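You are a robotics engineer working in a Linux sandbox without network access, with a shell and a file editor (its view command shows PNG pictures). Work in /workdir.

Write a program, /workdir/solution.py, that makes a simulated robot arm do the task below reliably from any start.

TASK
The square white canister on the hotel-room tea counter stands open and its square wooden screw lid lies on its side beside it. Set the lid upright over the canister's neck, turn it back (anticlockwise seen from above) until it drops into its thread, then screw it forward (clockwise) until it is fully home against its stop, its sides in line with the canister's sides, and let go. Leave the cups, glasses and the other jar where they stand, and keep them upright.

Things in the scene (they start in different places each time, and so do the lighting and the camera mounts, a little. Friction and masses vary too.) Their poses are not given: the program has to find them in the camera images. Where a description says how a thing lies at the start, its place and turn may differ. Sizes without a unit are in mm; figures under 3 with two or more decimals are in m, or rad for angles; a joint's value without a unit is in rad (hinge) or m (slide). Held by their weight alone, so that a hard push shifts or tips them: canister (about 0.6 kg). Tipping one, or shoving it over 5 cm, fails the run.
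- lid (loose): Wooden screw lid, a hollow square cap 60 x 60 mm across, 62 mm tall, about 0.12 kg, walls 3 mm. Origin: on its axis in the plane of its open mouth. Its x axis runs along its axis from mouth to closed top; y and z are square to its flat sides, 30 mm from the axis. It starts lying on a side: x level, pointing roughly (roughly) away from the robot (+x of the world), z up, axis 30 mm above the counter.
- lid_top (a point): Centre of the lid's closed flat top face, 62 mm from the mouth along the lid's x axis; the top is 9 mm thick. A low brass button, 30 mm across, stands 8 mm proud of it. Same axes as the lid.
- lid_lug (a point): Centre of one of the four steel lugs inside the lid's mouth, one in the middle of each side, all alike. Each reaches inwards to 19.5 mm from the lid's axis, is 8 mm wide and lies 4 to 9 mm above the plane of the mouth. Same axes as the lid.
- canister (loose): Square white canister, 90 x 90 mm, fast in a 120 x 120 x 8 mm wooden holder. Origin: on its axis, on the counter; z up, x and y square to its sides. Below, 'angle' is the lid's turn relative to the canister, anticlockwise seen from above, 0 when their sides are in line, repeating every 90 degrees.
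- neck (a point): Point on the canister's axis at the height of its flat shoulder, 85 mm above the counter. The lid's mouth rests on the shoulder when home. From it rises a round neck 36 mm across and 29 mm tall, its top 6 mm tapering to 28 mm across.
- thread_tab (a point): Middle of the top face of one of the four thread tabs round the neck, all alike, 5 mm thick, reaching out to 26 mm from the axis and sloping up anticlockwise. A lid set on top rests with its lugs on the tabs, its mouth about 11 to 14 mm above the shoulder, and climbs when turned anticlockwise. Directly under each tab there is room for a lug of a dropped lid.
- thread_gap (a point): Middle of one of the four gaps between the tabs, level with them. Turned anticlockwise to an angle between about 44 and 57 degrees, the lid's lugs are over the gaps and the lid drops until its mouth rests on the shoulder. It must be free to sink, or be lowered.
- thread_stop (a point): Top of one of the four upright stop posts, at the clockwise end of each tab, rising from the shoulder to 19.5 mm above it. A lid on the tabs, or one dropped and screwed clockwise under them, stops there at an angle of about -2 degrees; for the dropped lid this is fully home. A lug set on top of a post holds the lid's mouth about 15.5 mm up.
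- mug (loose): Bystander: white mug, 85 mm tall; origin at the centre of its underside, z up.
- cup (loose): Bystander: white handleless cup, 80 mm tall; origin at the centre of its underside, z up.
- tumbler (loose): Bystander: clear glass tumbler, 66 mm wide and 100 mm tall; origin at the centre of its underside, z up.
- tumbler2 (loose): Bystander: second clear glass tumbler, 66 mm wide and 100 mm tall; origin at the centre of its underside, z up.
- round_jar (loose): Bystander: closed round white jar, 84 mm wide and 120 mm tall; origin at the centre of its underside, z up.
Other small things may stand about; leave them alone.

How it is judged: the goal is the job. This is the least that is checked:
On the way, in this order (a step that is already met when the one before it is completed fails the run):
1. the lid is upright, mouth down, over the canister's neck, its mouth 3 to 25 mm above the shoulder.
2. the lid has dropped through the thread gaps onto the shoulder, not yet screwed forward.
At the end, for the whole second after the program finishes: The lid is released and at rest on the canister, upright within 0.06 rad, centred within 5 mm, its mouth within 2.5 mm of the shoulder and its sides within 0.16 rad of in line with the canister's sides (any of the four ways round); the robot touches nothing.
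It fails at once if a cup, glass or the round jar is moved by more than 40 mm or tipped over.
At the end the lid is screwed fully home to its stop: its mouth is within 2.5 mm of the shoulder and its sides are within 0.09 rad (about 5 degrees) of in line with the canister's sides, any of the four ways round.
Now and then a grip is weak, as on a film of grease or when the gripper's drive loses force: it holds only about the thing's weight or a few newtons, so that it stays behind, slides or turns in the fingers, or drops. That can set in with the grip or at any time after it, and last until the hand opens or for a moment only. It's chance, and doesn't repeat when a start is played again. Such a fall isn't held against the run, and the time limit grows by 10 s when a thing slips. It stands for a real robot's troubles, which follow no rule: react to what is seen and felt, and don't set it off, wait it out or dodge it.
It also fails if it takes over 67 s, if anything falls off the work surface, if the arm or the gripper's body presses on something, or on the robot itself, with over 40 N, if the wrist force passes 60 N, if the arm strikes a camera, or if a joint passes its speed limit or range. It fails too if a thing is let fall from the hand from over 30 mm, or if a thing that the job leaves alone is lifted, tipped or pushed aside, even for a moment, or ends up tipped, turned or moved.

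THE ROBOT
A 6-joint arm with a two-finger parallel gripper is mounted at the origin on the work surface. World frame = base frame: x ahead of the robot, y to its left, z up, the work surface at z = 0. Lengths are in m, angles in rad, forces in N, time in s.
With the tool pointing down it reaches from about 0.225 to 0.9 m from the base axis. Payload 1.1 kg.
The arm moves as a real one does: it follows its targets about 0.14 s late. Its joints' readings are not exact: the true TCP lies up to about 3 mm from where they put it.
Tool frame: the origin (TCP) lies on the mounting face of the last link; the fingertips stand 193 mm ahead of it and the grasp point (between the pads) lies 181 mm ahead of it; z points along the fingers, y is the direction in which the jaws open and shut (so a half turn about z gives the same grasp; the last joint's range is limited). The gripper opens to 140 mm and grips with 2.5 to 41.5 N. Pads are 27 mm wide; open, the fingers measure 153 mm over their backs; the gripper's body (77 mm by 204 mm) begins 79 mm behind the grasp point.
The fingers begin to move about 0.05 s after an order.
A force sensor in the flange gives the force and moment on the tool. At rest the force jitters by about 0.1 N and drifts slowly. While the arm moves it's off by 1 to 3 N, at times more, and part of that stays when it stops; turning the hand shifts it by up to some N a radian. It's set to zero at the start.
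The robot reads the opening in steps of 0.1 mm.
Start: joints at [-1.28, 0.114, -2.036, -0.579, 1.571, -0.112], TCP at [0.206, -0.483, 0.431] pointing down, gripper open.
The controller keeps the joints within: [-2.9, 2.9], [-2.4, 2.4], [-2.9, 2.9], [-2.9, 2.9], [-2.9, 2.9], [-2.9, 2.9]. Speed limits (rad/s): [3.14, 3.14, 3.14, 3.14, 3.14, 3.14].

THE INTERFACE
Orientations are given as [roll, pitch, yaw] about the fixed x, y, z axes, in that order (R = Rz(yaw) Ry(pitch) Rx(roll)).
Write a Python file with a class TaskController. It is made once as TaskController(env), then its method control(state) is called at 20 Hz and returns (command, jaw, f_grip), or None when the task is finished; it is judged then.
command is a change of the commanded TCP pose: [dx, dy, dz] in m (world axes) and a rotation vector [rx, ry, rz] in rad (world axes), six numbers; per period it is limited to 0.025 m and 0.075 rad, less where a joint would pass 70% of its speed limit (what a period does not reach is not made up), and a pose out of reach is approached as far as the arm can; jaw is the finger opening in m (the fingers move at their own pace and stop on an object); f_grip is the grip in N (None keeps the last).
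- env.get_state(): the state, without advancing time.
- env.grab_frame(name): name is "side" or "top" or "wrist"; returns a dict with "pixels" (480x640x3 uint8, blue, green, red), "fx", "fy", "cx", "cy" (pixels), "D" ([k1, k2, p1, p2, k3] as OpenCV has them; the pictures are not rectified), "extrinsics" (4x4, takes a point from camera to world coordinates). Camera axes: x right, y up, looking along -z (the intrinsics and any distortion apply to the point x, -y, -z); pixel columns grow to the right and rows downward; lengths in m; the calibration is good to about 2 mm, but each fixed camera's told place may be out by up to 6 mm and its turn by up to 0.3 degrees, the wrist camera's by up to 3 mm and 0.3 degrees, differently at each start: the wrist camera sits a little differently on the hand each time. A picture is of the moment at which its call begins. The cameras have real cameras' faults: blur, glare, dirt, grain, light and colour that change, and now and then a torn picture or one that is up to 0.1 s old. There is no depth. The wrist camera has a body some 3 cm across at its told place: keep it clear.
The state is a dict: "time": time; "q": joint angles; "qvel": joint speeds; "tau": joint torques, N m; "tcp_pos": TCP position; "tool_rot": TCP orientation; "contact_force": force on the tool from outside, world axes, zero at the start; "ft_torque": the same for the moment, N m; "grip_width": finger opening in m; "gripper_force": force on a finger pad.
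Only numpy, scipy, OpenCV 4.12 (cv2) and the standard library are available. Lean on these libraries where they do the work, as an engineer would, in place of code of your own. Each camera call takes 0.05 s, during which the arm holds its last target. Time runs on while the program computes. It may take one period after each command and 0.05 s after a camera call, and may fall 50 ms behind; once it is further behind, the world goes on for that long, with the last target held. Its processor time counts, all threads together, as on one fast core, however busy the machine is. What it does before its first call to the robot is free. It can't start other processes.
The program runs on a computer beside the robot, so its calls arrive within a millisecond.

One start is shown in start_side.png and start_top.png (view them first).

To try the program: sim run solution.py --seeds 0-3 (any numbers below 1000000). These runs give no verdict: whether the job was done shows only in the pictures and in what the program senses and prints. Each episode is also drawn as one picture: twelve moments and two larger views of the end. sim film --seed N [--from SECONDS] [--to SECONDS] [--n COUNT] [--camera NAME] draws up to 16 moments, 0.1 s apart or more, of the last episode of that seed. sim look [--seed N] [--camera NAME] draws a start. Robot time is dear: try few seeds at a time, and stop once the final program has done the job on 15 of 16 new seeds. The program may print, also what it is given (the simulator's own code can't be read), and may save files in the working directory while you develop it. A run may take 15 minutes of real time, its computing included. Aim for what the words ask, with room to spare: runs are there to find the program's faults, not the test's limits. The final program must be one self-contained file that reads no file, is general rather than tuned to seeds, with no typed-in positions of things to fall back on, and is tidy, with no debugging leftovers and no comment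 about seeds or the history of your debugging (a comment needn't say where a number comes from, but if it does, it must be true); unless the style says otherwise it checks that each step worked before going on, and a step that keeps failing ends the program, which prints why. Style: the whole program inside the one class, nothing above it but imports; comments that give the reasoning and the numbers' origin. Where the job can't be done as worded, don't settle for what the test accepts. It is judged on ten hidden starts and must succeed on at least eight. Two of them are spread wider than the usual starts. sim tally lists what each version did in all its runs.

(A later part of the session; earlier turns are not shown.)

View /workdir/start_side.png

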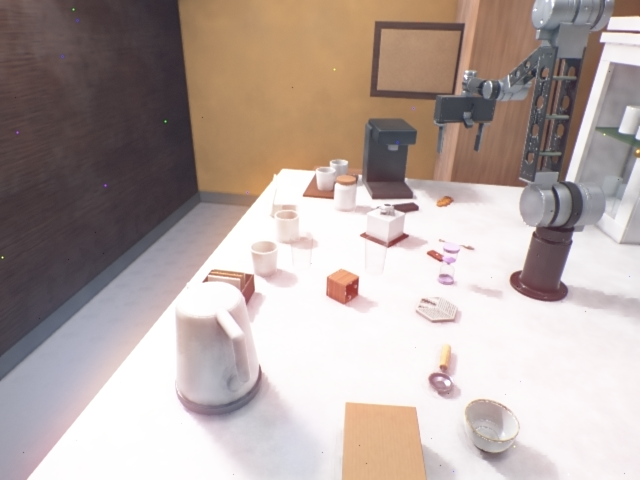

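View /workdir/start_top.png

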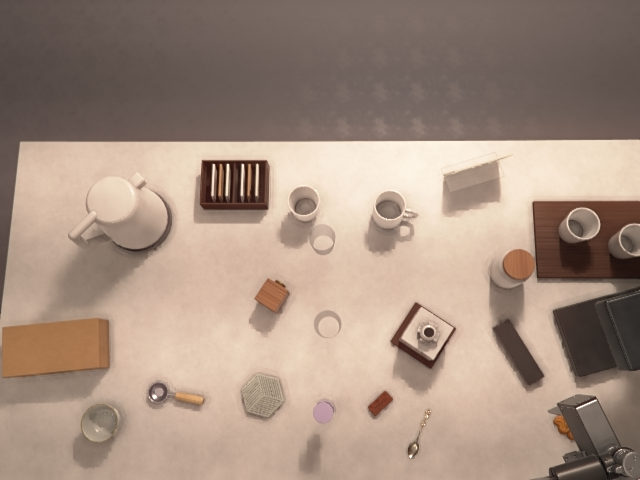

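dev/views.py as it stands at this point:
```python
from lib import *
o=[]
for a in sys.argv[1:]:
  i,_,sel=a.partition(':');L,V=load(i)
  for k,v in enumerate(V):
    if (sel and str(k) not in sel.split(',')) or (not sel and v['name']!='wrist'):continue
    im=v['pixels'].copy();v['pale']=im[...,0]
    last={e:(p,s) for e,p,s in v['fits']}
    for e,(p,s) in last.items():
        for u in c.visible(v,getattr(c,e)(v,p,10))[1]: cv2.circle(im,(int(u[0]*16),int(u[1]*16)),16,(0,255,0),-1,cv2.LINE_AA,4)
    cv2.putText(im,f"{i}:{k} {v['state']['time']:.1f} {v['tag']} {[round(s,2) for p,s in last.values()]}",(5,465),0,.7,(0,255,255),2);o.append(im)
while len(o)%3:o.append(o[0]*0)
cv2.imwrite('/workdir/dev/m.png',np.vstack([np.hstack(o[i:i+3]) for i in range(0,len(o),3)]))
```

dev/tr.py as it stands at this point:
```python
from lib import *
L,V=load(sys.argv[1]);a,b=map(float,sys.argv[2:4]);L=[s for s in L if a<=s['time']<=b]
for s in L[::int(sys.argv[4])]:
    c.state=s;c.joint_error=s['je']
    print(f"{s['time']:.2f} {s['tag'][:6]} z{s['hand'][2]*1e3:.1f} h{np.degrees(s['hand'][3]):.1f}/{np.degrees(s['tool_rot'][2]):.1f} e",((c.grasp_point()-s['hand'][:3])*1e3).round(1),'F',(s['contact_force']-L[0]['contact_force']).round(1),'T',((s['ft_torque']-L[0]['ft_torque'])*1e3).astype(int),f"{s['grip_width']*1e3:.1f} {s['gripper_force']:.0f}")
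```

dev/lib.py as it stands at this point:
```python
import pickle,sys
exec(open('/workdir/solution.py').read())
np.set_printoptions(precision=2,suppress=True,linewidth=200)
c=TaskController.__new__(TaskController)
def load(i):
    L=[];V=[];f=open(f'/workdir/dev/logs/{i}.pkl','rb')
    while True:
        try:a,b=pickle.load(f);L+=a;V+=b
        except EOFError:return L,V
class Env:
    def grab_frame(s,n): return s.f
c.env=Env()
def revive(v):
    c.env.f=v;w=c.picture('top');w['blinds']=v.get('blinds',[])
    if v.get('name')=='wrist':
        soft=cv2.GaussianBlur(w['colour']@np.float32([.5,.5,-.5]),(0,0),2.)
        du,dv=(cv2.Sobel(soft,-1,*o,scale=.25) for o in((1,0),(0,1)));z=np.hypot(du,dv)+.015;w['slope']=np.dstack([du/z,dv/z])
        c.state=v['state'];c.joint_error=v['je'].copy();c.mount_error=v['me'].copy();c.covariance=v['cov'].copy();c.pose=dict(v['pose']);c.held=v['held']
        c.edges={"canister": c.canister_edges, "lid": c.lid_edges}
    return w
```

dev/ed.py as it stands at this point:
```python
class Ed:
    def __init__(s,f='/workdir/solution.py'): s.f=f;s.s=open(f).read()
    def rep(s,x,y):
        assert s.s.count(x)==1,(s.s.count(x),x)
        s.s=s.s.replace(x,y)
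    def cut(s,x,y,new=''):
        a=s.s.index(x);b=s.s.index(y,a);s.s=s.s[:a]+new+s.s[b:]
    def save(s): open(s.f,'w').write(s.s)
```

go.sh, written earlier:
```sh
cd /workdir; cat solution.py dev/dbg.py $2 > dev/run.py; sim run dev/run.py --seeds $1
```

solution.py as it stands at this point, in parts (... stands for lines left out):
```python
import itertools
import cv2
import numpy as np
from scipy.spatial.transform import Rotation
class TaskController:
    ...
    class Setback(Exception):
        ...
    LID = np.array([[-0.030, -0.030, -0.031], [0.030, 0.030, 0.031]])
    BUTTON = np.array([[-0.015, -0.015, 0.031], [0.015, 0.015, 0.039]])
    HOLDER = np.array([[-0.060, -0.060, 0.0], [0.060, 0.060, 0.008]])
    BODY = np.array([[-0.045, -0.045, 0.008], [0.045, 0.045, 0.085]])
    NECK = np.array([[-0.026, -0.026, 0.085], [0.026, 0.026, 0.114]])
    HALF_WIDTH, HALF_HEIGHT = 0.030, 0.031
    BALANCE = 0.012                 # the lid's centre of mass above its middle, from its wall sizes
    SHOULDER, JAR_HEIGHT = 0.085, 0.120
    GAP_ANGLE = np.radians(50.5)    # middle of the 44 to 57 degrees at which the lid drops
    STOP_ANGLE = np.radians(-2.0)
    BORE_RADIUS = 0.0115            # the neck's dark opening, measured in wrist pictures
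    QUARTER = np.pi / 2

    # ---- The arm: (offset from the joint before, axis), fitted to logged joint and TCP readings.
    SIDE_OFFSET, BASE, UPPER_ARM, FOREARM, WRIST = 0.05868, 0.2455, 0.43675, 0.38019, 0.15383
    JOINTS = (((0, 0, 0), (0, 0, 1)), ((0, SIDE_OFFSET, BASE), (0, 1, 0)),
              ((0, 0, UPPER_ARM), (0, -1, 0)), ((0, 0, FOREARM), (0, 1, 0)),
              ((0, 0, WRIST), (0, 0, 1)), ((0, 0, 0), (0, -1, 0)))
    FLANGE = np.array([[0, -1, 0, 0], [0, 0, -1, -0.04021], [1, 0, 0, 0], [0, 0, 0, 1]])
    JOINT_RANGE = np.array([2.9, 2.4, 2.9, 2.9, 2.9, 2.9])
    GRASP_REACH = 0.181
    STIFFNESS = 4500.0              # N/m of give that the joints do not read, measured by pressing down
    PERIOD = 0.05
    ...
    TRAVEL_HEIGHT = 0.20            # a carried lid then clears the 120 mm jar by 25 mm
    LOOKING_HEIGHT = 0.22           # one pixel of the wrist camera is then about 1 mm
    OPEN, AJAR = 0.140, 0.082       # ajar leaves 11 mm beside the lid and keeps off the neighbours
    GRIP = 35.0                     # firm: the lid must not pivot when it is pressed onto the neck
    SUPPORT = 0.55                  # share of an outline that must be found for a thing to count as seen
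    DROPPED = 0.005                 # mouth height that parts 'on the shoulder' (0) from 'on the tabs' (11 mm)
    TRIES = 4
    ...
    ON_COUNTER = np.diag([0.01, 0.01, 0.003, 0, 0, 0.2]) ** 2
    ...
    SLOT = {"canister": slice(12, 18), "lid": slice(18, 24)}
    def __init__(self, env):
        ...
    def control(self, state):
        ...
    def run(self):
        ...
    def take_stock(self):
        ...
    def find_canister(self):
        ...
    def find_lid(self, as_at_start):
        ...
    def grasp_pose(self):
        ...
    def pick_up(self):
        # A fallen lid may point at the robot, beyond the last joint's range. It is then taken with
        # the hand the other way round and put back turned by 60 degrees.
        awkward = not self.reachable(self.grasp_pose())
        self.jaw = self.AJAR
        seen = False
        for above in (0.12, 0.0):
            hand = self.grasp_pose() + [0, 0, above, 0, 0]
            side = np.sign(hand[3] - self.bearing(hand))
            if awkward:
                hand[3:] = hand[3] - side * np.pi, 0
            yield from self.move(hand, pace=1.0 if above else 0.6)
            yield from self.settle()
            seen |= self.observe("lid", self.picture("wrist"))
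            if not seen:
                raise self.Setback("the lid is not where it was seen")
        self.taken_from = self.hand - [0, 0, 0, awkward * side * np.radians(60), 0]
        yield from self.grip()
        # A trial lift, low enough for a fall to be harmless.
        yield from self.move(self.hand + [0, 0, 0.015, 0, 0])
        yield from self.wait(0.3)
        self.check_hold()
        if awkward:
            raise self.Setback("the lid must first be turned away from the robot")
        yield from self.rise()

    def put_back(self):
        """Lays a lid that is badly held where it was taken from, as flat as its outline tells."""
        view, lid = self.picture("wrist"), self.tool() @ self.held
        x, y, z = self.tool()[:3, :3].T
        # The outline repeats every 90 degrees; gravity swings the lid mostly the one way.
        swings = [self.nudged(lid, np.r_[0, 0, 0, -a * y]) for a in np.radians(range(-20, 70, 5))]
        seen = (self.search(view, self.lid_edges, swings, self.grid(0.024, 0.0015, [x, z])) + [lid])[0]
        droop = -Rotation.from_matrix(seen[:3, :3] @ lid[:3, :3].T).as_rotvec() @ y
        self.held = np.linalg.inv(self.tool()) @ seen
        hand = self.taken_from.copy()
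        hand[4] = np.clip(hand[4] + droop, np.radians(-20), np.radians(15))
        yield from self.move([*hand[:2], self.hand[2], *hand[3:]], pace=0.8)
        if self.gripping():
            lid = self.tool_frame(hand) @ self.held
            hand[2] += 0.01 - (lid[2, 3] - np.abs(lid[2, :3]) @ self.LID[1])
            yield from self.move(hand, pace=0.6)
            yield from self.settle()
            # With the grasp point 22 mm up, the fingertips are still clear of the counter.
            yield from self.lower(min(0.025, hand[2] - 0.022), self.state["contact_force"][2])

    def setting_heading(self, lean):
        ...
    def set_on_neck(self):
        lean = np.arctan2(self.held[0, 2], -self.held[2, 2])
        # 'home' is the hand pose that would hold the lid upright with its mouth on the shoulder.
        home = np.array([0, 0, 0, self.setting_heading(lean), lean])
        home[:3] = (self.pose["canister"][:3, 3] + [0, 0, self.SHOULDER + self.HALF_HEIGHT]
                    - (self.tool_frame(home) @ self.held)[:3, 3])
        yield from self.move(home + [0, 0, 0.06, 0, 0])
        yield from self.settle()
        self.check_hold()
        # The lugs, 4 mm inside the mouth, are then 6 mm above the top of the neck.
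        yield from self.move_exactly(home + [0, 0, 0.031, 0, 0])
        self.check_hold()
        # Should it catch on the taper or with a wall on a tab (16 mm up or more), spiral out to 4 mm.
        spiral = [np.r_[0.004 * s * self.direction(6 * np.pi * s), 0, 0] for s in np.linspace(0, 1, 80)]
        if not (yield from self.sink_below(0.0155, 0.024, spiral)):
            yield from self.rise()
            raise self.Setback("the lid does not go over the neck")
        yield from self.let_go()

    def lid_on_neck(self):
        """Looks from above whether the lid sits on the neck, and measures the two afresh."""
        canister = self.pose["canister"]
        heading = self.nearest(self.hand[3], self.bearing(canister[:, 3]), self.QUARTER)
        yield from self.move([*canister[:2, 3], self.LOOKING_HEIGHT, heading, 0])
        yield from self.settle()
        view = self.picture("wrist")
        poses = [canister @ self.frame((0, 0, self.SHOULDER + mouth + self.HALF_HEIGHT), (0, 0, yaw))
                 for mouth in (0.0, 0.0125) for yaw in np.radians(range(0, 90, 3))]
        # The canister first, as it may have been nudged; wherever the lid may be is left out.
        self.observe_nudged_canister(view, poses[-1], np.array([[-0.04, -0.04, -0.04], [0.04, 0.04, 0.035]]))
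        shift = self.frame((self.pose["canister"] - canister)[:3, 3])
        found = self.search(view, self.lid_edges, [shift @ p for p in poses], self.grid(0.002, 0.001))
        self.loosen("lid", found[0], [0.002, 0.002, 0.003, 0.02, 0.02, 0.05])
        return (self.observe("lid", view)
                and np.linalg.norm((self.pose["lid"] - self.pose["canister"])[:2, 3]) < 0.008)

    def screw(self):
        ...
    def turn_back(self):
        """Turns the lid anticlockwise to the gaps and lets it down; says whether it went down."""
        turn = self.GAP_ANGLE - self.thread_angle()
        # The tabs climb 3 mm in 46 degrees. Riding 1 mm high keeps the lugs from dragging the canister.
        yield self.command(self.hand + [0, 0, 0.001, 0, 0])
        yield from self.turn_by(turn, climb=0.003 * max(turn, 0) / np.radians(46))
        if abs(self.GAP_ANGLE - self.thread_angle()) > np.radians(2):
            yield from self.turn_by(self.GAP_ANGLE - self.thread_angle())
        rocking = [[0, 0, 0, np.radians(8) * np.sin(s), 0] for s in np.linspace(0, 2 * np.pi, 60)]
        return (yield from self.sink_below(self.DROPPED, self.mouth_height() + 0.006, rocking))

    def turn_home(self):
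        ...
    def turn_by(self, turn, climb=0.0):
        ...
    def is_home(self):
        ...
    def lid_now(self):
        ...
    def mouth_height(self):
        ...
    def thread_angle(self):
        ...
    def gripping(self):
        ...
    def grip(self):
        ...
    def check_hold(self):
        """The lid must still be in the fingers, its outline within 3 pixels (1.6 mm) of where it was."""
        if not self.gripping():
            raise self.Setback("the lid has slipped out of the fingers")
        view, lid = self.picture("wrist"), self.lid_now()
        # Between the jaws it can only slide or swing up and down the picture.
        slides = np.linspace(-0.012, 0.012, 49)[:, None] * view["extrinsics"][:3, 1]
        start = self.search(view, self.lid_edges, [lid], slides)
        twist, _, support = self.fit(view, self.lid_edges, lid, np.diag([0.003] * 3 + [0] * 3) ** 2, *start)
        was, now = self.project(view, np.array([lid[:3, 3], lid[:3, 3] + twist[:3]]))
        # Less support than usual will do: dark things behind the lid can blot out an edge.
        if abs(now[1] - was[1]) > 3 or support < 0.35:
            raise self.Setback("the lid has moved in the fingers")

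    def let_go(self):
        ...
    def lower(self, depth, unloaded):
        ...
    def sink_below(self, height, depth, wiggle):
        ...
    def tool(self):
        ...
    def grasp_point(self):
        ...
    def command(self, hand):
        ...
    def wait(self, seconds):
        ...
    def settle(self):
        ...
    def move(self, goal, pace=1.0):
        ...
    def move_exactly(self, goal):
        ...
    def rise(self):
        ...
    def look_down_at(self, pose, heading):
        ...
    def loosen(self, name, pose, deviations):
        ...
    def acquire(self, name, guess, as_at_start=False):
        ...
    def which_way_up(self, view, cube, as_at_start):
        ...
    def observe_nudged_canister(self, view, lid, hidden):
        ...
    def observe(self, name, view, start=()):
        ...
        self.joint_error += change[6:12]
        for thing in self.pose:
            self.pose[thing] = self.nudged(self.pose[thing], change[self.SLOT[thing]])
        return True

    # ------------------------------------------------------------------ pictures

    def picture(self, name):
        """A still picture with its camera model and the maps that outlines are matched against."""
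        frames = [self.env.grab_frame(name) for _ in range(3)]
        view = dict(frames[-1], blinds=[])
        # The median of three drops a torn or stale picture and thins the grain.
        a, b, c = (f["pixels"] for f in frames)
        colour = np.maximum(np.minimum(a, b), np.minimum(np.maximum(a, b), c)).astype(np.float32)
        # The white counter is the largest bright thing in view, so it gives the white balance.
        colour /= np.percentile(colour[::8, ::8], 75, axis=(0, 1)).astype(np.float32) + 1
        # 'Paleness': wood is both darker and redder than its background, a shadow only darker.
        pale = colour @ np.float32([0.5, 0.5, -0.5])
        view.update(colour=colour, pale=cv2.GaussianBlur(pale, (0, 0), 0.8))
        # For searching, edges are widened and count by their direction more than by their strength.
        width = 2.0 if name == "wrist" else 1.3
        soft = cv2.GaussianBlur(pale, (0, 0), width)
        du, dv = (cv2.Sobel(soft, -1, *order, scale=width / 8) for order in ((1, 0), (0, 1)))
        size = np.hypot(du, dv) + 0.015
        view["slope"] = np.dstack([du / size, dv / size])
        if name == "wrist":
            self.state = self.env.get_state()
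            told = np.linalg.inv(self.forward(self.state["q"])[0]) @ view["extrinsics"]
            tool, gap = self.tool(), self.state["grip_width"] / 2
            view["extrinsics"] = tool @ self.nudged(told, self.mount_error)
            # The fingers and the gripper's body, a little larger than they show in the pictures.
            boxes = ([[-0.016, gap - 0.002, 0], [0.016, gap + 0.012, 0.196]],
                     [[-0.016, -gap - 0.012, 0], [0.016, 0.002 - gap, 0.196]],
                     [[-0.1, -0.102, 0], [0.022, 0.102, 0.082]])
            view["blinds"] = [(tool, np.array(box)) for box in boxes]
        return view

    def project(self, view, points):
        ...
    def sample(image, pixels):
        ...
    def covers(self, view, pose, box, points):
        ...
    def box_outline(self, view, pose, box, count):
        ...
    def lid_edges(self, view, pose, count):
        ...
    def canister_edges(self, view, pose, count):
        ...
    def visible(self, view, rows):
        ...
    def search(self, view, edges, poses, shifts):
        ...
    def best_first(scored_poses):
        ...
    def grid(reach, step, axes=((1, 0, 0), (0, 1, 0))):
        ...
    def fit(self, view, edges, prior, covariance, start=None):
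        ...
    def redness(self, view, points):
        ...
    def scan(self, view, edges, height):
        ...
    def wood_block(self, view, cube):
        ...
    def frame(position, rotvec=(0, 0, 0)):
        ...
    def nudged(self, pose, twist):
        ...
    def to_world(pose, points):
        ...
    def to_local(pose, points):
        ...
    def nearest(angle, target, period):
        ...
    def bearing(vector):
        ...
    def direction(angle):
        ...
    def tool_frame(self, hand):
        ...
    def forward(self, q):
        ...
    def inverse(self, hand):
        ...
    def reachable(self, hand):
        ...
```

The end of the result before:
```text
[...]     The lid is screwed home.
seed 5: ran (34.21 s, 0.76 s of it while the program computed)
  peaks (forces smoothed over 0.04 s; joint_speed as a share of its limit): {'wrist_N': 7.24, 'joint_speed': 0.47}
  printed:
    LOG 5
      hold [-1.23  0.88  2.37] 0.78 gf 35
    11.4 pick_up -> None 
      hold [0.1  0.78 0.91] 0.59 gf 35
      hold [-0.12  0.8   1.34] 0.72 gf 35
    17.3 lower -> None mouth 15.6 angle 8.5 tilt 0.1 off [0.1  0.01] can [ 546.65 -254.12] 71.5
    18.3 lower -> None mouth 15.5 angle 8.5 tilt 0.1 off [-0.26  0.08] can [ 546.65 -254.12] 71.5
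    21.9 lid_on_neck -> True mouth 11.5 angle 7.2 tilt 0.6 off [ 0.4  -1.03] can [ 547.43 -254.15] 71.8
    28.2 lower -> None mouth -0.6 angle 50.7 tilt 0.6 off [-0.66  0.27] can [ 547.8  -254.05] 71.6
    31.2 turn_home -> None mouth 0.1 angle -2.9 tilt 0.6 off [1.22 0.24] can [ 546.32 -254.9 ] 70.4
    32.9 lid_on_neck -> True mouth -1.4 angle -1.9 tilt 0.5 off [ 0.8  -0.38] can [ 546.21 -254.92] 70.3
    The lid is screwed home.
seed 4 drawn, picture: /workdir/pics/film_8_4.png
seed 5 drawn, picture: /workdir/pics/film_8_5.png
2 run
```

```bash
cd /workdir; python3 dev/views.py 6:5,6,7,8,11,14,15,16,17 5:5,6,8; python3 dev/tr.py 6 11 15.4 4;  python3 dev/tr.py 5 16.3 18.6 3
```

View /workdir/dev/m.png

```text
11.01 pick_u z36.0 h-14.3/-14.3 e [ 0.4 -0.1  0.8] F [0. 0. 0.] T [0 0 0] 82.0 0
11.36 pick_u z36.0 h-14.3/-14.3 e [ 0.2 -0.   0.4] F [ 0.1 -0.3  0. ] T [ 8  9 -3] 77.3 0
11.56 pick_u z36.0 h-14.3/-14.3 e [ 0.2 -0.   0.4] F [-0.  -0.3  0.3] T [-38  44   2] 59.9 35
11.76 pick_u z43.5 h-14.3/-14.3 e [ 0.2 -0.  -7.1] F [-0.1 -0.3  0.4] T [-30  43   0] 59.9 35
11.96 pick_u z51.0 h-14.3/-14.3 e [-1.3  0.7 -7.9] F [ 0.1 -0.8 -1. ] T [-20 -69   3] 59.9 35
12.16 pick_u z51.0 h-14.3/-14.3 e [ 0.3 -0.   0.3] F [ 0.8 -0.4 -1.6] T [ -24 -105    8] 59.9 35
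12.66 put_ba z51.0 h-14.3/-14.3 e [0.2 0.  0.4] F [ 0.7 -0.1 -2. ] T [ -23 -108    4] 59.9 35
12.86 put_ba z51.0 h-14.3/-14.3 e [ 1.2 -0.4  0.5] F [ 0.5 -0.5 -2. ] T [-36 -92   4] 59.9 35
13.06 put_ba z51.0 h-14.3/-14.3 e [ 1.4 -0.5  0.4] F [-0.7 -0.6 -1.4] T [-4 27 -1] 59.9 35
13.26 put_ba z51.0 h-14.3/-14.3 e [ 0.  -0.1  0.3] F [ 0.2  0.2 -1.2] T [ 26 133   8] 59.9 35
13.46 put_ba z50.3 h-14.3/-14.3 e [ 0.3 -0.1  1.2] F [ 0.2 -0.2 -1.3] T [ 44 147  -5] 59.9 35
13.66 put_ba z49.6 h-14.3/-14.3 e [ 0.8 -0.3  2.1] F [ 0.  -0.4 -1. ] T [ 45 152   0] 59.9 35
13.86 put_ba z49.6 h-14.3/-14.3 e [ 0.5 -0.1  1. ] F [ 0.5 -0.8 -1.5] T [ 33 144   9] 59.9 35
14.06 lower z48.4 h-14.3/-14.3 e [ 0.3 -0.   1.9] F [ 0.1 -0.4 -1.3] T [ 30 151   8] 59.9 35
14.26 lower z46.0 h-14.3/-14.3 e [ 0.3 -0.   2.8] F [ 0.5 -0.1 -1.4] T [ 44 142  -4] 59.9 35
14.46 lower z47.1 h-14.3/-14.3 e [ 0.3  0.  -0.8] F [-0.5 -0.2  2.5] T [190 488 -12] 59.9 35
14.66 lower z47.1 h-14.3/-14.3 e [ 0.3 -0.1 -0.7] F [ 0.6 -0.2 -0.2] T [ 34 149   0] 59.9 35
14.86 lower z47.1 h-14.3/-14.3 e [-0.   0.  -0.4] F [ 0.2 -0.4 -1.1] T [ 32 147   1] 59.9 35
15.06 take_s z47.1 h-14.3/-14.3 e [ 0.1 -0.   0.3] F [ 0.2 -0.9 -0. ] T [ 20 161  11] 64.6 0
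15.26 take_s z47.3 h-14.3/-14.3 e [ 0.2 -0.1  0.3] F [ 0.5 -1.1 -0.3] T [ 21 154   8] 81.6 0
16.31 lower z146.1 h-99.9/-100.4 e [-0.4  0.   2.7] F [0. 0. 0.] T [0 0 0] 59.9 35
16.46 lower z144.3 h-99.9/-100.5 e [-0.2  0.   2.9] F [0.4 0.2 0.3] T [-62   1   7] 59.9 35
16.61 lower z142.5 h-99.9/-100.6 e [-0.1  0.   2.9] F [0.7 1.6 0.4] T [107 -46  33] 59.9 35
16.76 lower z140.7 h-99.9/-100.6 e [-0.  0.  3.] F [-0.5  1.7  1.5] T [ 25 -16 -32] 59.9 35
16.91 lower z144.3 h-99.9/-100.9 e [ 0.3 -0.2 -0.9] F [-1.2  2.   4. ] T [-431  177 -166] 59.9 35
17.06 lower z144.3 h-99.9/-100.6 e [ 0.2 -0.  -0.2] F [-0.7 -0.1  0.6] T [-37  29 -52] 59.9 35
17.21 lower z144.3 h-99.9/-100.6 e [ 0.3 -0.   0.4] F [-0.7  0.2  0.2] T [-15  20 -33] 59.9 35
17.36  z143.6 h-99.9/-100.6 e [ 0.1 -0.   1.3] F [-0.7  0.4  0.5] T [  0  21 -23] 59.9 35
17.51  z142.5 h-99.9/-100.5 e [0.  0.  2.4] F [-0.4  0.1  0. ] T [  0  23 -26] 59.9 35
17.66 lower z140.7 h-99.9/-100.6 e [-0.  -0.   3.4] F [-0.9  0.1 -0. ] T [  9  24 -17] 59.9 35
17.81 lower z144.6 h-99.9/-100.9 e [ 0.1 -0.2 -1.2] F [-1.5  3.2  5.9] T [-791  351 -246] 59.9 35
17.96 lower z144.6 h-99.9/-100.8 e [ 0.1 -0.1 -1.1] F [-0.3  0.2  0.8] T [-285   48   73] 59.9 35
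18.11 lower z144.6 h-99.9/-100.4 e [-0.1  0.  -0.3] F [ 0.2 -0.  -0.5] T [ 23  24 -11] 59.9 35
18.26 lower z144.6 h-99.9/-100.4 e [-0.1  0.1  0. ] F [-0.5  0.1 -0.3] T [ 20  22 -18] 59.9 35
18.41  z144.6 h-99.9/-100.5 e [-0.1 -0.   0.6] F [-0.5 -0.1  1.1] T [-198   57  -16] 64.6 0
18.56  z144.6 h-99.9/-100.6 e [-0.  -0.   0.9] F [-0.1  0.1  0.8] T [-186   63  -16] 80.9 0
```

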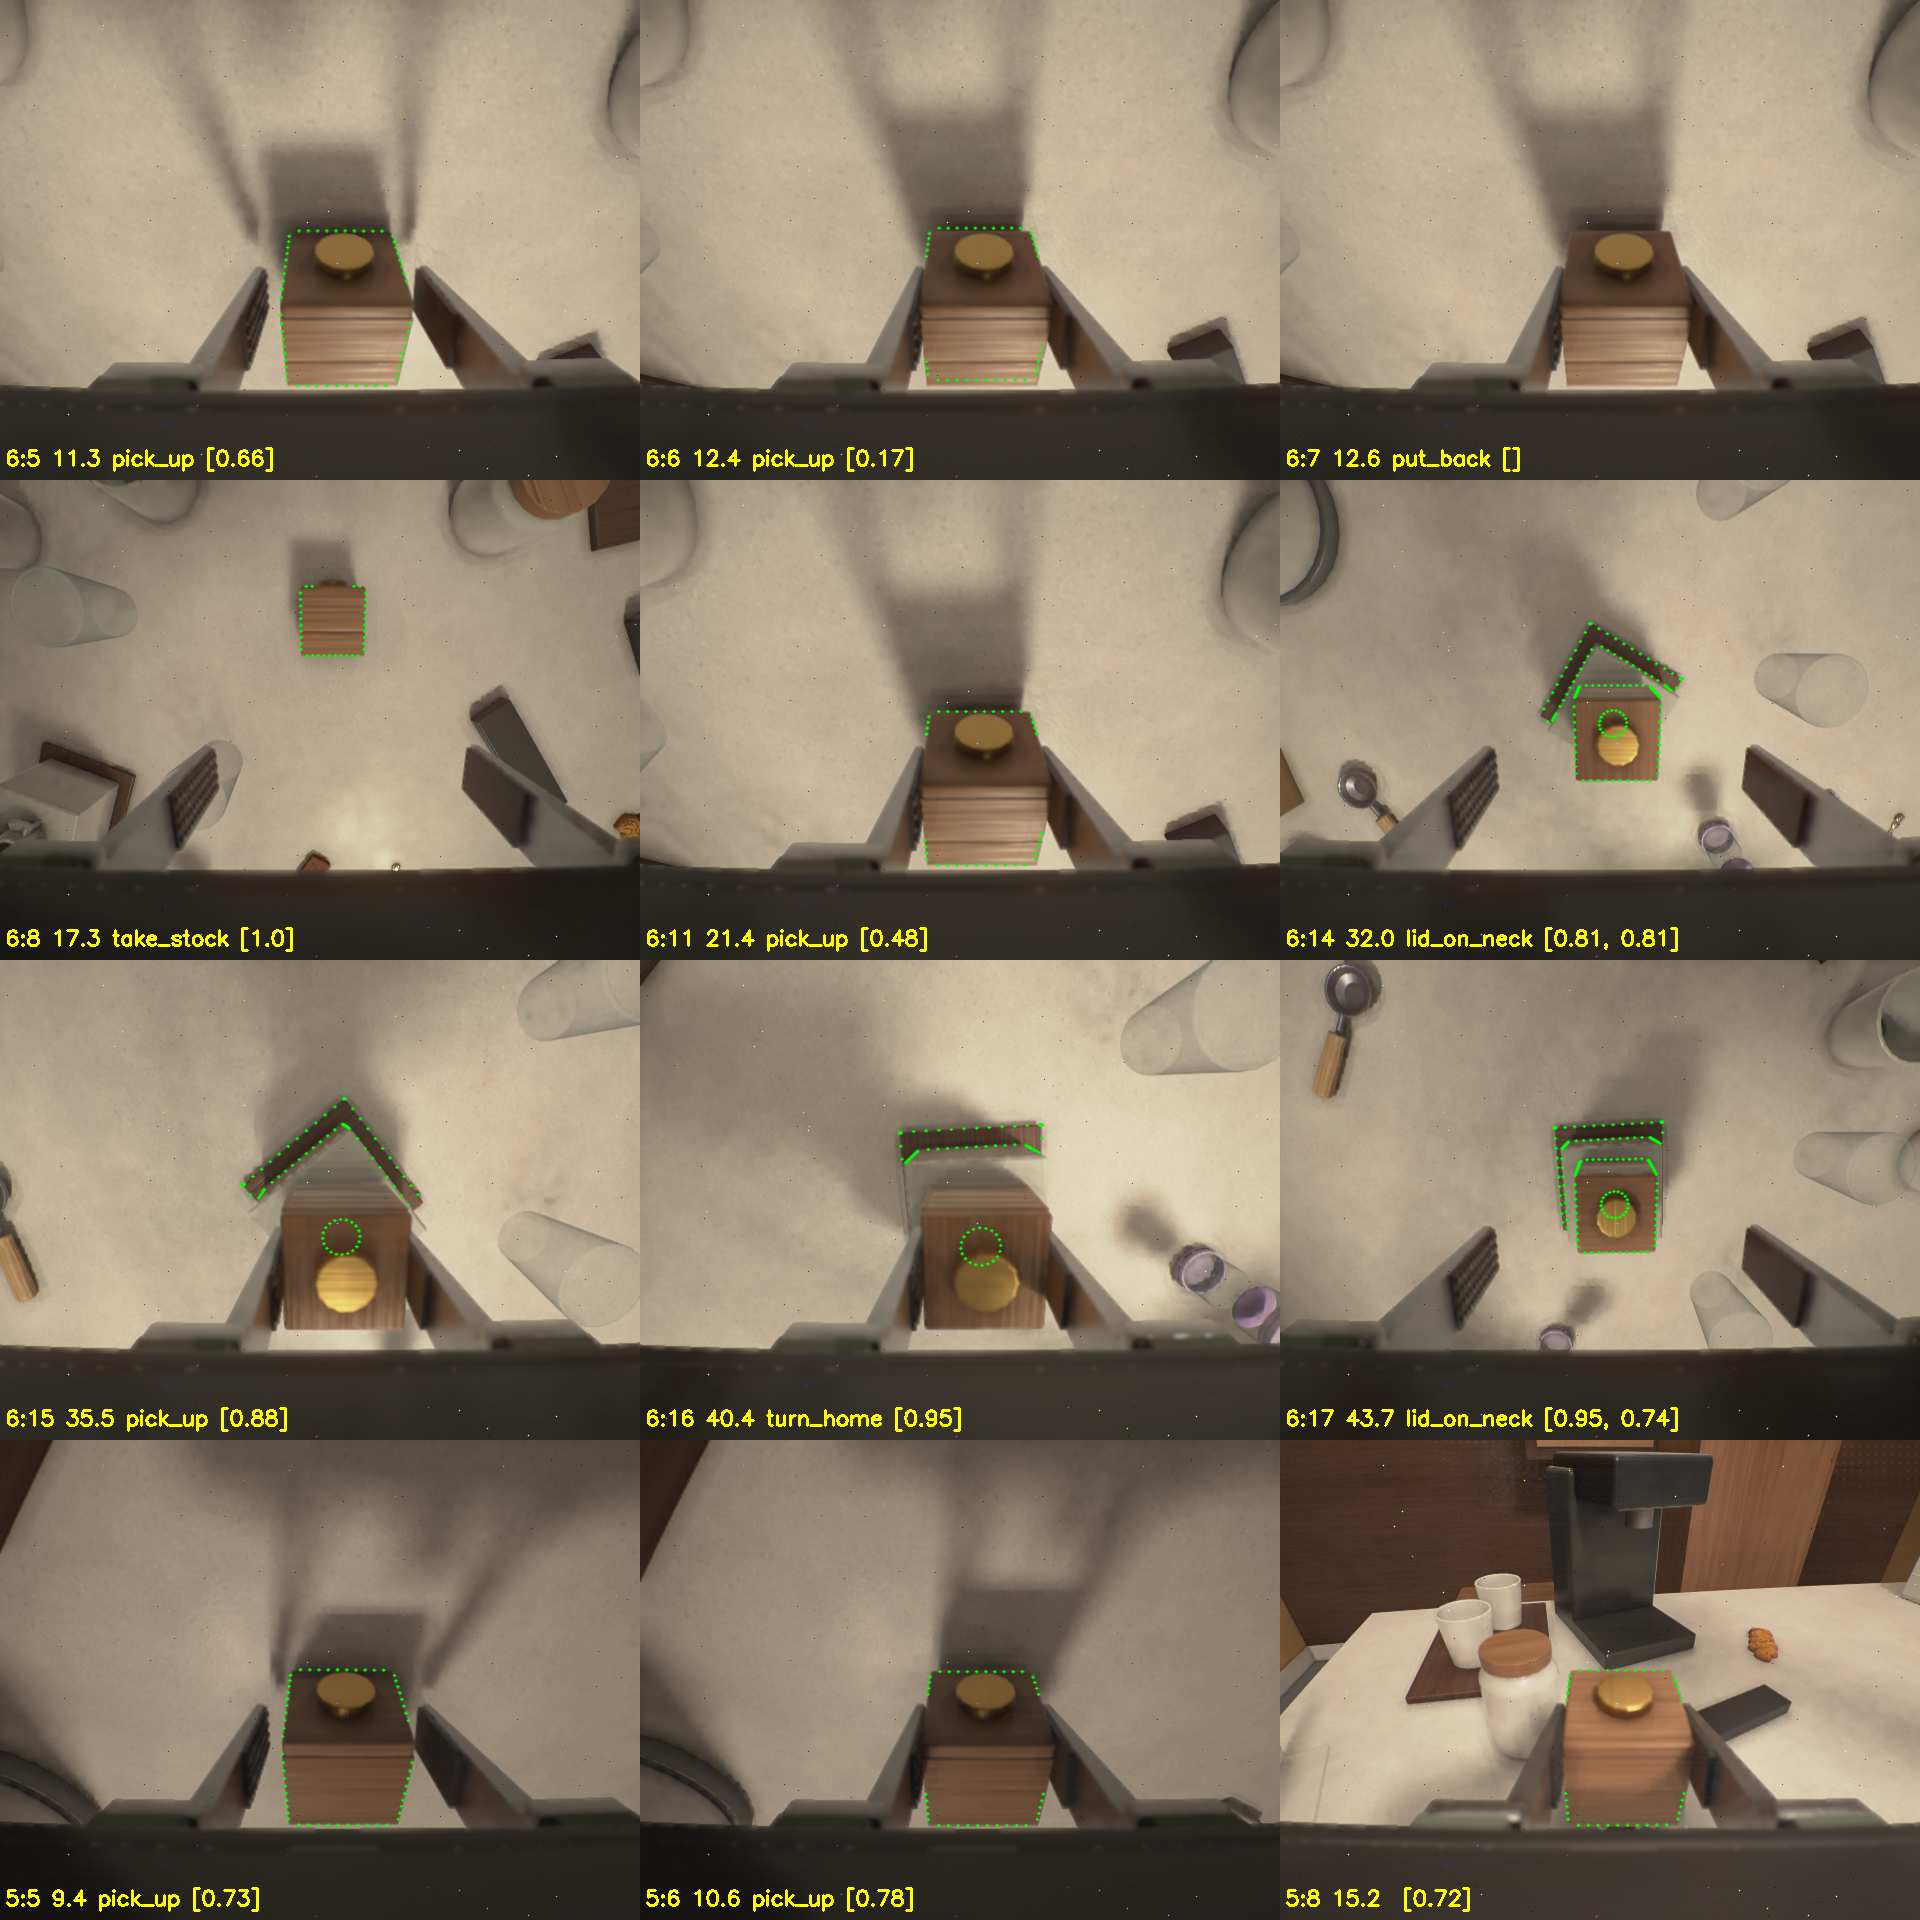

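```bash
cd /workdir; cat > dev/t3.py <<'E'
from lib import *
def remap(w,a,b):
    col=w['colour'];s=cv2.GaussianBlur(col,(0,0),.7)+.05
    p=a*(col@np.float32([.5,.5,-.5]))-b*np.log(2*s[...,2]/(s[...,0]+s[...,1]));w=dict(w,pale=cv2.GaussianBlur(p,(0,0),.8));soft=cv2.GaussianBlur(p,(0,0),2.)
    du,dv=(cv2.Sobel(soft,-1,*o,scale=.25) for o in((1,0),(0,1)));z=np.hypot(du,dv)+.015;w['slope']=np.dstack([du/z,dv/z]);return w
for i in (0,2,4,5,6):
  L,V=load(i)
  for k,v in enumerate(V):
    if v['held'] is not None and abs(v['held'][2,2])<.7:
      out=[]
      for ab in((1,0),(.6,.15),(.25,.3),(0,.4)):
        w=remap(revive(v),*ab);lid=c.tool()@c.held;E=w['extrinsics']
        st=c.search(w,c.lid_edges,[lid],np.arange(-.012,.0121,.0005)[:,None]*E[:3,1])
        tw,_,s=c.fit(w,c.lid_edges,lid,np.diag([.003]*3+[0]*3)**2,*st)
        out+=[np.diff(c.project(w,np.array([lid[:3,3],lid[:3,3]+tw[:3]])),axis=0)[0,1],s]
      print(i,k,'hold',np.array(out))
    elif k in(2,4,5):
      e,p,_=v['fits'][-1];print(i,k,e,np.array([c.fit(remap(revive(v),*ab),getattr(c,e),p,np.diag([.001]*3+[.003]*3)**2)[2] for ab in((1,0),(.6,.15),(.25,.3),(0,.4))]))
# shared droop coefficients by a linear bundle adjustment over episodes
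H=np.zeros((4,4));g=np.zeros(4)
for i in (0,2,4,5,6):
  L,V=load(i);A=np.diag(1/np.array([.0017]*3+[.003]*3+[.002]*6+[1,1,1e-6,1e-6,1e-6,1]*2+[1e3]*4)**2);b=np.zeros(28);ref={}
  for v in V[1:6]:
    w=revive(v);e,p,_=v['fits'][-1];n=e.split('_')[0];ref.setdefault(n,V[5]['pose'][n]);P=ref[n]
    C=np.diag([.005]*3+[.01]*3)**2;tw,info,s=c.fit(w,getattr(c,e),P,C,p);eta=(np.linalg.inv(C)+info)@tw
    tool,hg=c.forward(c.state['q']+c.joint_error);G=np.zeros((6,28));G[:3,:3]=-tool[:3,:3]
    for col,(pl,ax) in enumerate([(w['extrinsics'][:3,3],a) for a in tool[:3,:3].T]+hg,3):G[:,col]=-np.r_[np.cross(ax,P[:3,3]-pl),ax]
    G[:,c.SLOT[n]]=np.eye(6);com=c.to_world(tool,np.array([0,0,.06]))
    for j in range(1,5):G[:,23+j]=G[:,6+j]*(np.cross(com-hg[j][0],[0,0,-1])@hg[j][1])
    x0=np.r_[v['me'],v['je'],np.zeros(16)];A+=G.T@info@G;b+=G.T@(eta+info@G@x0)
  S=A[24:,:24]@np.linalg.inv(A[:24,:24]);h=A[24:,24:]-S@A[:24,24:];gg=b[24:]-S@b[:24];H+=h;g+=gg
  print(i,np.linalg.solve(h+np.diag(1/np.array([.01,.01,.05,.1])**2),gg)*1e3)
print(np.linalg.solve(H,g)*1e3,np.sqrt(np.diag(np.linalg.inv(H)))*1e3)
E
python3 dev/t3.py
```

```text
0 2 canister_edges [0.99 0.99 0.96 0.7 ]
0 4 lid_edges [0.96 0.95 0.96 0.9 ]
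0 5 lid_edges [0.78 0.77 0.77 0.68]
0 6 hold [0.48 0.79 0.53 0.76 0.6  0.74 0.61 0.67]
0 7 hold [0.46 0.78 0.47 0.77 0.48 0.77 0.45 0.73]
0 8 hold [-0.16  0.86 -0.15  0.84 -0.14  0.84 -0.28  0.65]
2 2 canister_edges [0.76 0.59 0.23 0.03]
2 4 lid_edges [0.97 0.94 0.93 0.82]
2 5 lid_edges [0.74 0.7  0.65 0.51]
2 6 hold [0.92 0.79 0.78 0.75 0.51 0.62 0.51 0.56]
2 7 hold [0.98 0.78 0.87 0.82 0.74 0.79 0.45 0.63]
2 8 hold [ 0.5   0.68  0.44  0.67  0.38  0.61 -0.2   0.36]
2 9 hold [0.39 0.83 0.36 0.83 0.22 0.8  0.2  0.54]
4 2 canister_edges [0.99 0.99 0.89 0.6 ]
4 4 lid_edges [0.79 0.78 0.81 0.82]
4 5 lid_edges [0.82 0.81 0.82 0.83]
4 6 hold [0.81 0.81 0.79 0.83 0.87 0.84 0.88 0.87]
4 7 hold [0.96 0.64 0.96 0.73 0.93 0.79 0.74 0.83]
4 8 hold [0.39 0.76 0.38 0.77 0.51 0.8  0.54 0.76]
4 9 hold [0.27 0.82 0.29 0.81 0.43 0.8  0.65 0.77]
5 2 canister_edges [1.   1.   0.92 0.65]
5 4 lid_edges [0.93 0.89 0.85 0.76]
5 5 lid_edges [0.75 0.72 0.78 0.71]
5 6 hold [ 0.08  0.75  0.01  0.73 -0.02  0.73 -0.03  0.54]
5 7 hold [-0.8   0.57 -0.84  0.58 -1.    0.58 -1.5   0.72]
5 8 hold [-0.84  0.71 -0.71  0.72 -0.58  0.75 -0.57  0.74]
6 2 canister_edges [0.98 0.98 0.94 0.61]
6 4 lid_edges [0.84 0.79 0.78 0.67]
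6 5 lid_edges [0.67 0.67 0.67 0.61]
6 6 hold [-4.83  0.17  0.57  0.61  0.62  0.6   0.7   0.51]
6 7 hold [-4.74  0.13  0.59  0.61  0.68  0.61  0.79  0.52]
6 11 hold [0.07 0.47 0.47 0.63 0.5  0.67 0.61 0.56]
6 12 hold [0.04 0.79 0.01 0.79 0.02 0.76 0.2  0.78]
6 13 hold [-0.23  0.79 -0.22  0.8  -0.19  0.8  -0.02  0.78]
0 [  3.44  -5.01  25.43 -55.43]
2 [  6.82  -9.84  51.65 -13.86]
4 [  2.97  -3.11  43.43 -22.39]
5 [-3.26  3.98 46.43 26.16]
6 [-1.9  -9.16 56.86 13.93]
[  2.07 -12.51  76.42  14.23] [ 1.49  3.98 14.34 13.23]
```

```bash
cd /workdir; cat > dev/edit3.py <<'E'
from ed import Ed
e=Ed()
e.rep('''    def picture(self, name):''','''    def picture(self, name, by_colour=False):''')
e.rep('''        view.update(colour=colour,''','''        if by_colour:
            # A held lid is seen against deep shadow and black things, where only its colour tells.
            blue, green, red = cv2.split(cv2.GaussianBlur(colour, (0, 0), 0.7) + 0.05)
            pale -= 0.3 * np.log(2 * red / (blue + green))
        view.update(colour=colour,''')
e.rep('view, lid = self.picture("wrist"), self.lid_now()','view, lid = self.picture("wrist", by_colour=True), self.lid_now()')
e.rep('view, lid = self.picture("wrist"), self.tool() @ self.held','view, lid = self.picture("wrist", by_colour=True), self.lid_now()')
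e.cut("        # Should it catch on the taper","            yield from self.rise()",'''        # On the tabs the mouth is 11 mm up plus their slope, and in trials the leaning arm read about
        # 2 mm more. A wall caught on a tab would add 4 mm, the taper more still: so halfway is 15 mm
        # plus the slope. If it is higher, the hand feels for the way in, spiralling out to 4 mm.
        seated = 0.015 + self.TAB_SLOPE * (self.thread_angle() - self.STOP_ANGLE)
        spiral = [np.r_[0.004 * s * self.direction(6 * np.pi * s), 0, 0] for s in np.linspace(0, 1, 70)]
        spiral += [s * spiral[-1] for s in np.linspace(1, 0, 8)]
        # Below 19 mm the lugs are past the taper: the lid cannot fall off, and the camera will judge.
        if not (yield from self.sink_below(seated, 0.024, spiral)) and self.mouth_height() > 0.019:
''')
e.rep("    STOP_ANGLE = np.radians(-2.0)\n","    STOP_ANGLE = np.radians(-2.0)\n    TAB_SLOPE = 0.003 / np.radians(46)  # the lid climbs from 11 to 14 mm between stop and gap\n")
e.rep("The tabs climb 3 mm in 46 degrees. Riding 1 mm high keeps","Following the tabs' slope 1 mm above them keeps")
e.rep("climb=0.003 * max(turn, 0) / np.radians(46)","climb=self.TAB_SLOPE * max(turn, 0)")
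e.rep("        heading = self.nearest(self.hand[3], self.bearing(canister[:, 3]), self.QUARTER)\n","""        # Within 90 degrees of straight out, the last joint has range to spare for the screwing.
        easy = self.bearing(canister[:, 3]) + np.radians([-45, 45])
        heading = self.nearest(self.hand[3], np.clip(self.hand[3], *easy), self.QUARTER)
""")
e.save()
E
python3 dev/edit3.py && bash dev/go.sh 8-11
```

```text
seed 8: ran (14.61 s, 0.76 s of it while the program computed)
  peaks (forces smoothed over 0.04 s; joint_speed as a share of its limit): {'wrist_N': 1.97, 'joint_speed': 0.52}
  printed:
    LOG 10
      12.3 obs lid sup 0.62 tw [-0.29  0.31  0.73] [-0.03 -0.07  0.01] p [ 547.76 -277.94   30.  ]
      hold [-0.59 -0.22 -0.57] 0.62 gf 35
    Traceback (most recent call last):
      File "/workdir/dev/run.py", line 837, in control
        try: r=super().control(st)
               ~~~~~~~~~~~~~~~^^^^
      File "/workdir/dev/run.py", line 86, in control
        return next(self.job, None)
      File "/workdir/dev/run.py", line 101, in run
        yield from self.pick_up()
      File "/workdir/dev/run.py", line 861, in f
        r=yield from getattr(_B,n)(s,*a,**k)
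          ^^^^^^^^^^^^^^^^^^^^^^^^^^^^^^^^^^
      File "/workdir/dev/run.py", line 205, in pick_up
        self.check_hold()
        ~~~~~~~~~~~~~~~^^
      File "/workdir/dev/run.py", line 856, in check_hold
        try: super().check_hold()
             ~~~~~~~~~~~~~~~~~~^^
      File "/workdir/dev/run.py", line 369, in check_hold
        view, lid = self.picture("wrist", by_colour=True), self.lid_now()
                    ~~~~~~~~~~~~^^^^^^^^^^^^^^^^^^^^^^^^^
    TypeError: TaskController.picture() got an unexpected keyword argument 'by_colour'
seed 9: ran (13.49 s, 0.74 s of it while the program computed)
  peaks (forces smoothed over 0.04 s; joint_speed as a share of its limit): {'wrist_N': 1.56, 'joint_speed': 0.53}
  printed:
    LOG 7
      hold [-0.58 -0.07 -0.37] 0.69 gf 35
    Traceback (most recent call last):
      File "/workdir/dev/run.py", line 837, in control
        try: r=super().control(st)
               ~~~~~~~~~~~~~~~^^^^
      File "/workdir/dev/run.py", line 86, in control
        return next(self.job, None)
      File "/workdir/dev/run.py", line 101, in run
        yield from self.pick_up()
      File "/workdir/dev/run.py", line 861, in f
        r=yield from getattr(_B,n)(s,*a,**k)
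          ^^^^^^^^^^^^^^^^^^^^^^^^^^^^^^^^^^
      File "/workdir/dev/run.py", line 205, in pick_up
        self.check_hold()
        ~~~~~~~~~~~~~~~^^
      File "/workdir/dev/run.py", line 856, in check_hold
        try: super().check_hold()
             ~~~~~~~~~~~~~~~~~~^^
      File "/workdir/dev/run.py", line 369, in check_hold
        view, lid = self.picture("wrist", by_colour=True), self.lid_now()
                    ~~~~~~~~~~~~^^^^^^^^^^^^^^^^^^^^^^^^^
    TypeError: TaskController.picture() got an unexpected keyword argument 'by_colour'
seed 10: ran (12.74 s, 0.79 s of it while the program computed)
  peaks (forces smoothed over 0.04 s; joint_speed as a share of its limit): {'wrist_N': 1.71, 'joint_speed': 0.47}
  printed:
    LOG 9
      hold [-0.74  0.06 -0.23] 0.72 gf 35
    Traceback (most recent call last):
      File "/workdir/dev/run.py", line 837, in control
        try: r=super().control(st)
               ~~~~~~~~~~~~~~~^^^^
      File "/workdir/dev/run.py", line 86, in control
        return next(self.job, None)
      File "/workdir/dev/run.py", line 101, in run
        yield from self.pick_up()
      File "/workdir/dev/run.py", line 861, in f
        r=yield from getattr(_B,n)(s,*a,**k)
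          ^^^^^^^^^^^^^^^^^^^^^^^^^^^^^^^^^^
      File "/workdir/dev/run.py", line 205, in pick_up
        self.check_hold()
        ~~~~~~~~~~~~~~~^^
      File "/workdir/dev/run.py", line 856, in check_hold
        try: super().check_hold()
             ~~~~~~~~~~~~~~~~~~^^
      File "/workdir/dev/run.py", line 369, in check_hold
        view, lid = self.picture("wrist", by_colour=True), self.lid_now()
                    ~~~~~~~~~~~~^^^^^^^^^^^^^^^^^^^^^^^^^
    TypeError: TaskController.picture() got an unexpected keyword argument 'by_colour'
seed 11: ran (13.6 s, 0.7 s of it while the program computed)
  peaks (forces smoothed over 0.04 s; joint_speed as a share of its limit): {'wrist_N': 1.99, 'joint_speed': 0.46}
  printed:
    LOG 8
      hold [-0.55  0.08  0.03] 0.84 gf 35
    Traceback (most recent call last):
      File "/workdir/dev/run.py", line 837, in control
        try: r=super().control(st)
               ~~~~~~~~~~~~~~~^^^^
      File "/workdir/dev/run.py", line 86, in control
        return next(self.job, None)
      File "/workdir/dev/run.py", line 101, in run
        yield from self.pick_up()
      File "/workdir/dev/run.py", line 861, in f
        r=yield from getattr(_B,n)(s,*a,**k)
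          ^^^^^^^^^^^^^^^^^^^^^^^^^^^^^^^^^^
      File "/workdir/dev/run.py", line 205, in pick_up
        self.check_hold()
        ~~~~~~~~~~~~~~~^^
      File "/workdir/dev/run.py", line 856, in check_hold
        try: super().check_hold()
             ~~~~~~~~~~~~~~~~~~^^
      File "/workdir/dev/run.py", line 369, in check_hold
        view, lid = self.picture("wrist", by_colour=True), self.lid_now()
                    ~~~~~~~~~~~~^^^^^^^^^^^^^^^^^^^^^^^^^
    TypeError: TaskController.picture() got an unexpected keyword argument 'by_colour'
seed 8 drawn, picture: /workdir/pics/film_12_8.png
seed 9 drawn, picture: /workdir/pics/film_12_9.png
seed 10 drawn, picture: /workdir/pics/film_12_10.png
seed 11 drawn, picture: /workdir/pics/film_12_11.png
4 run
```

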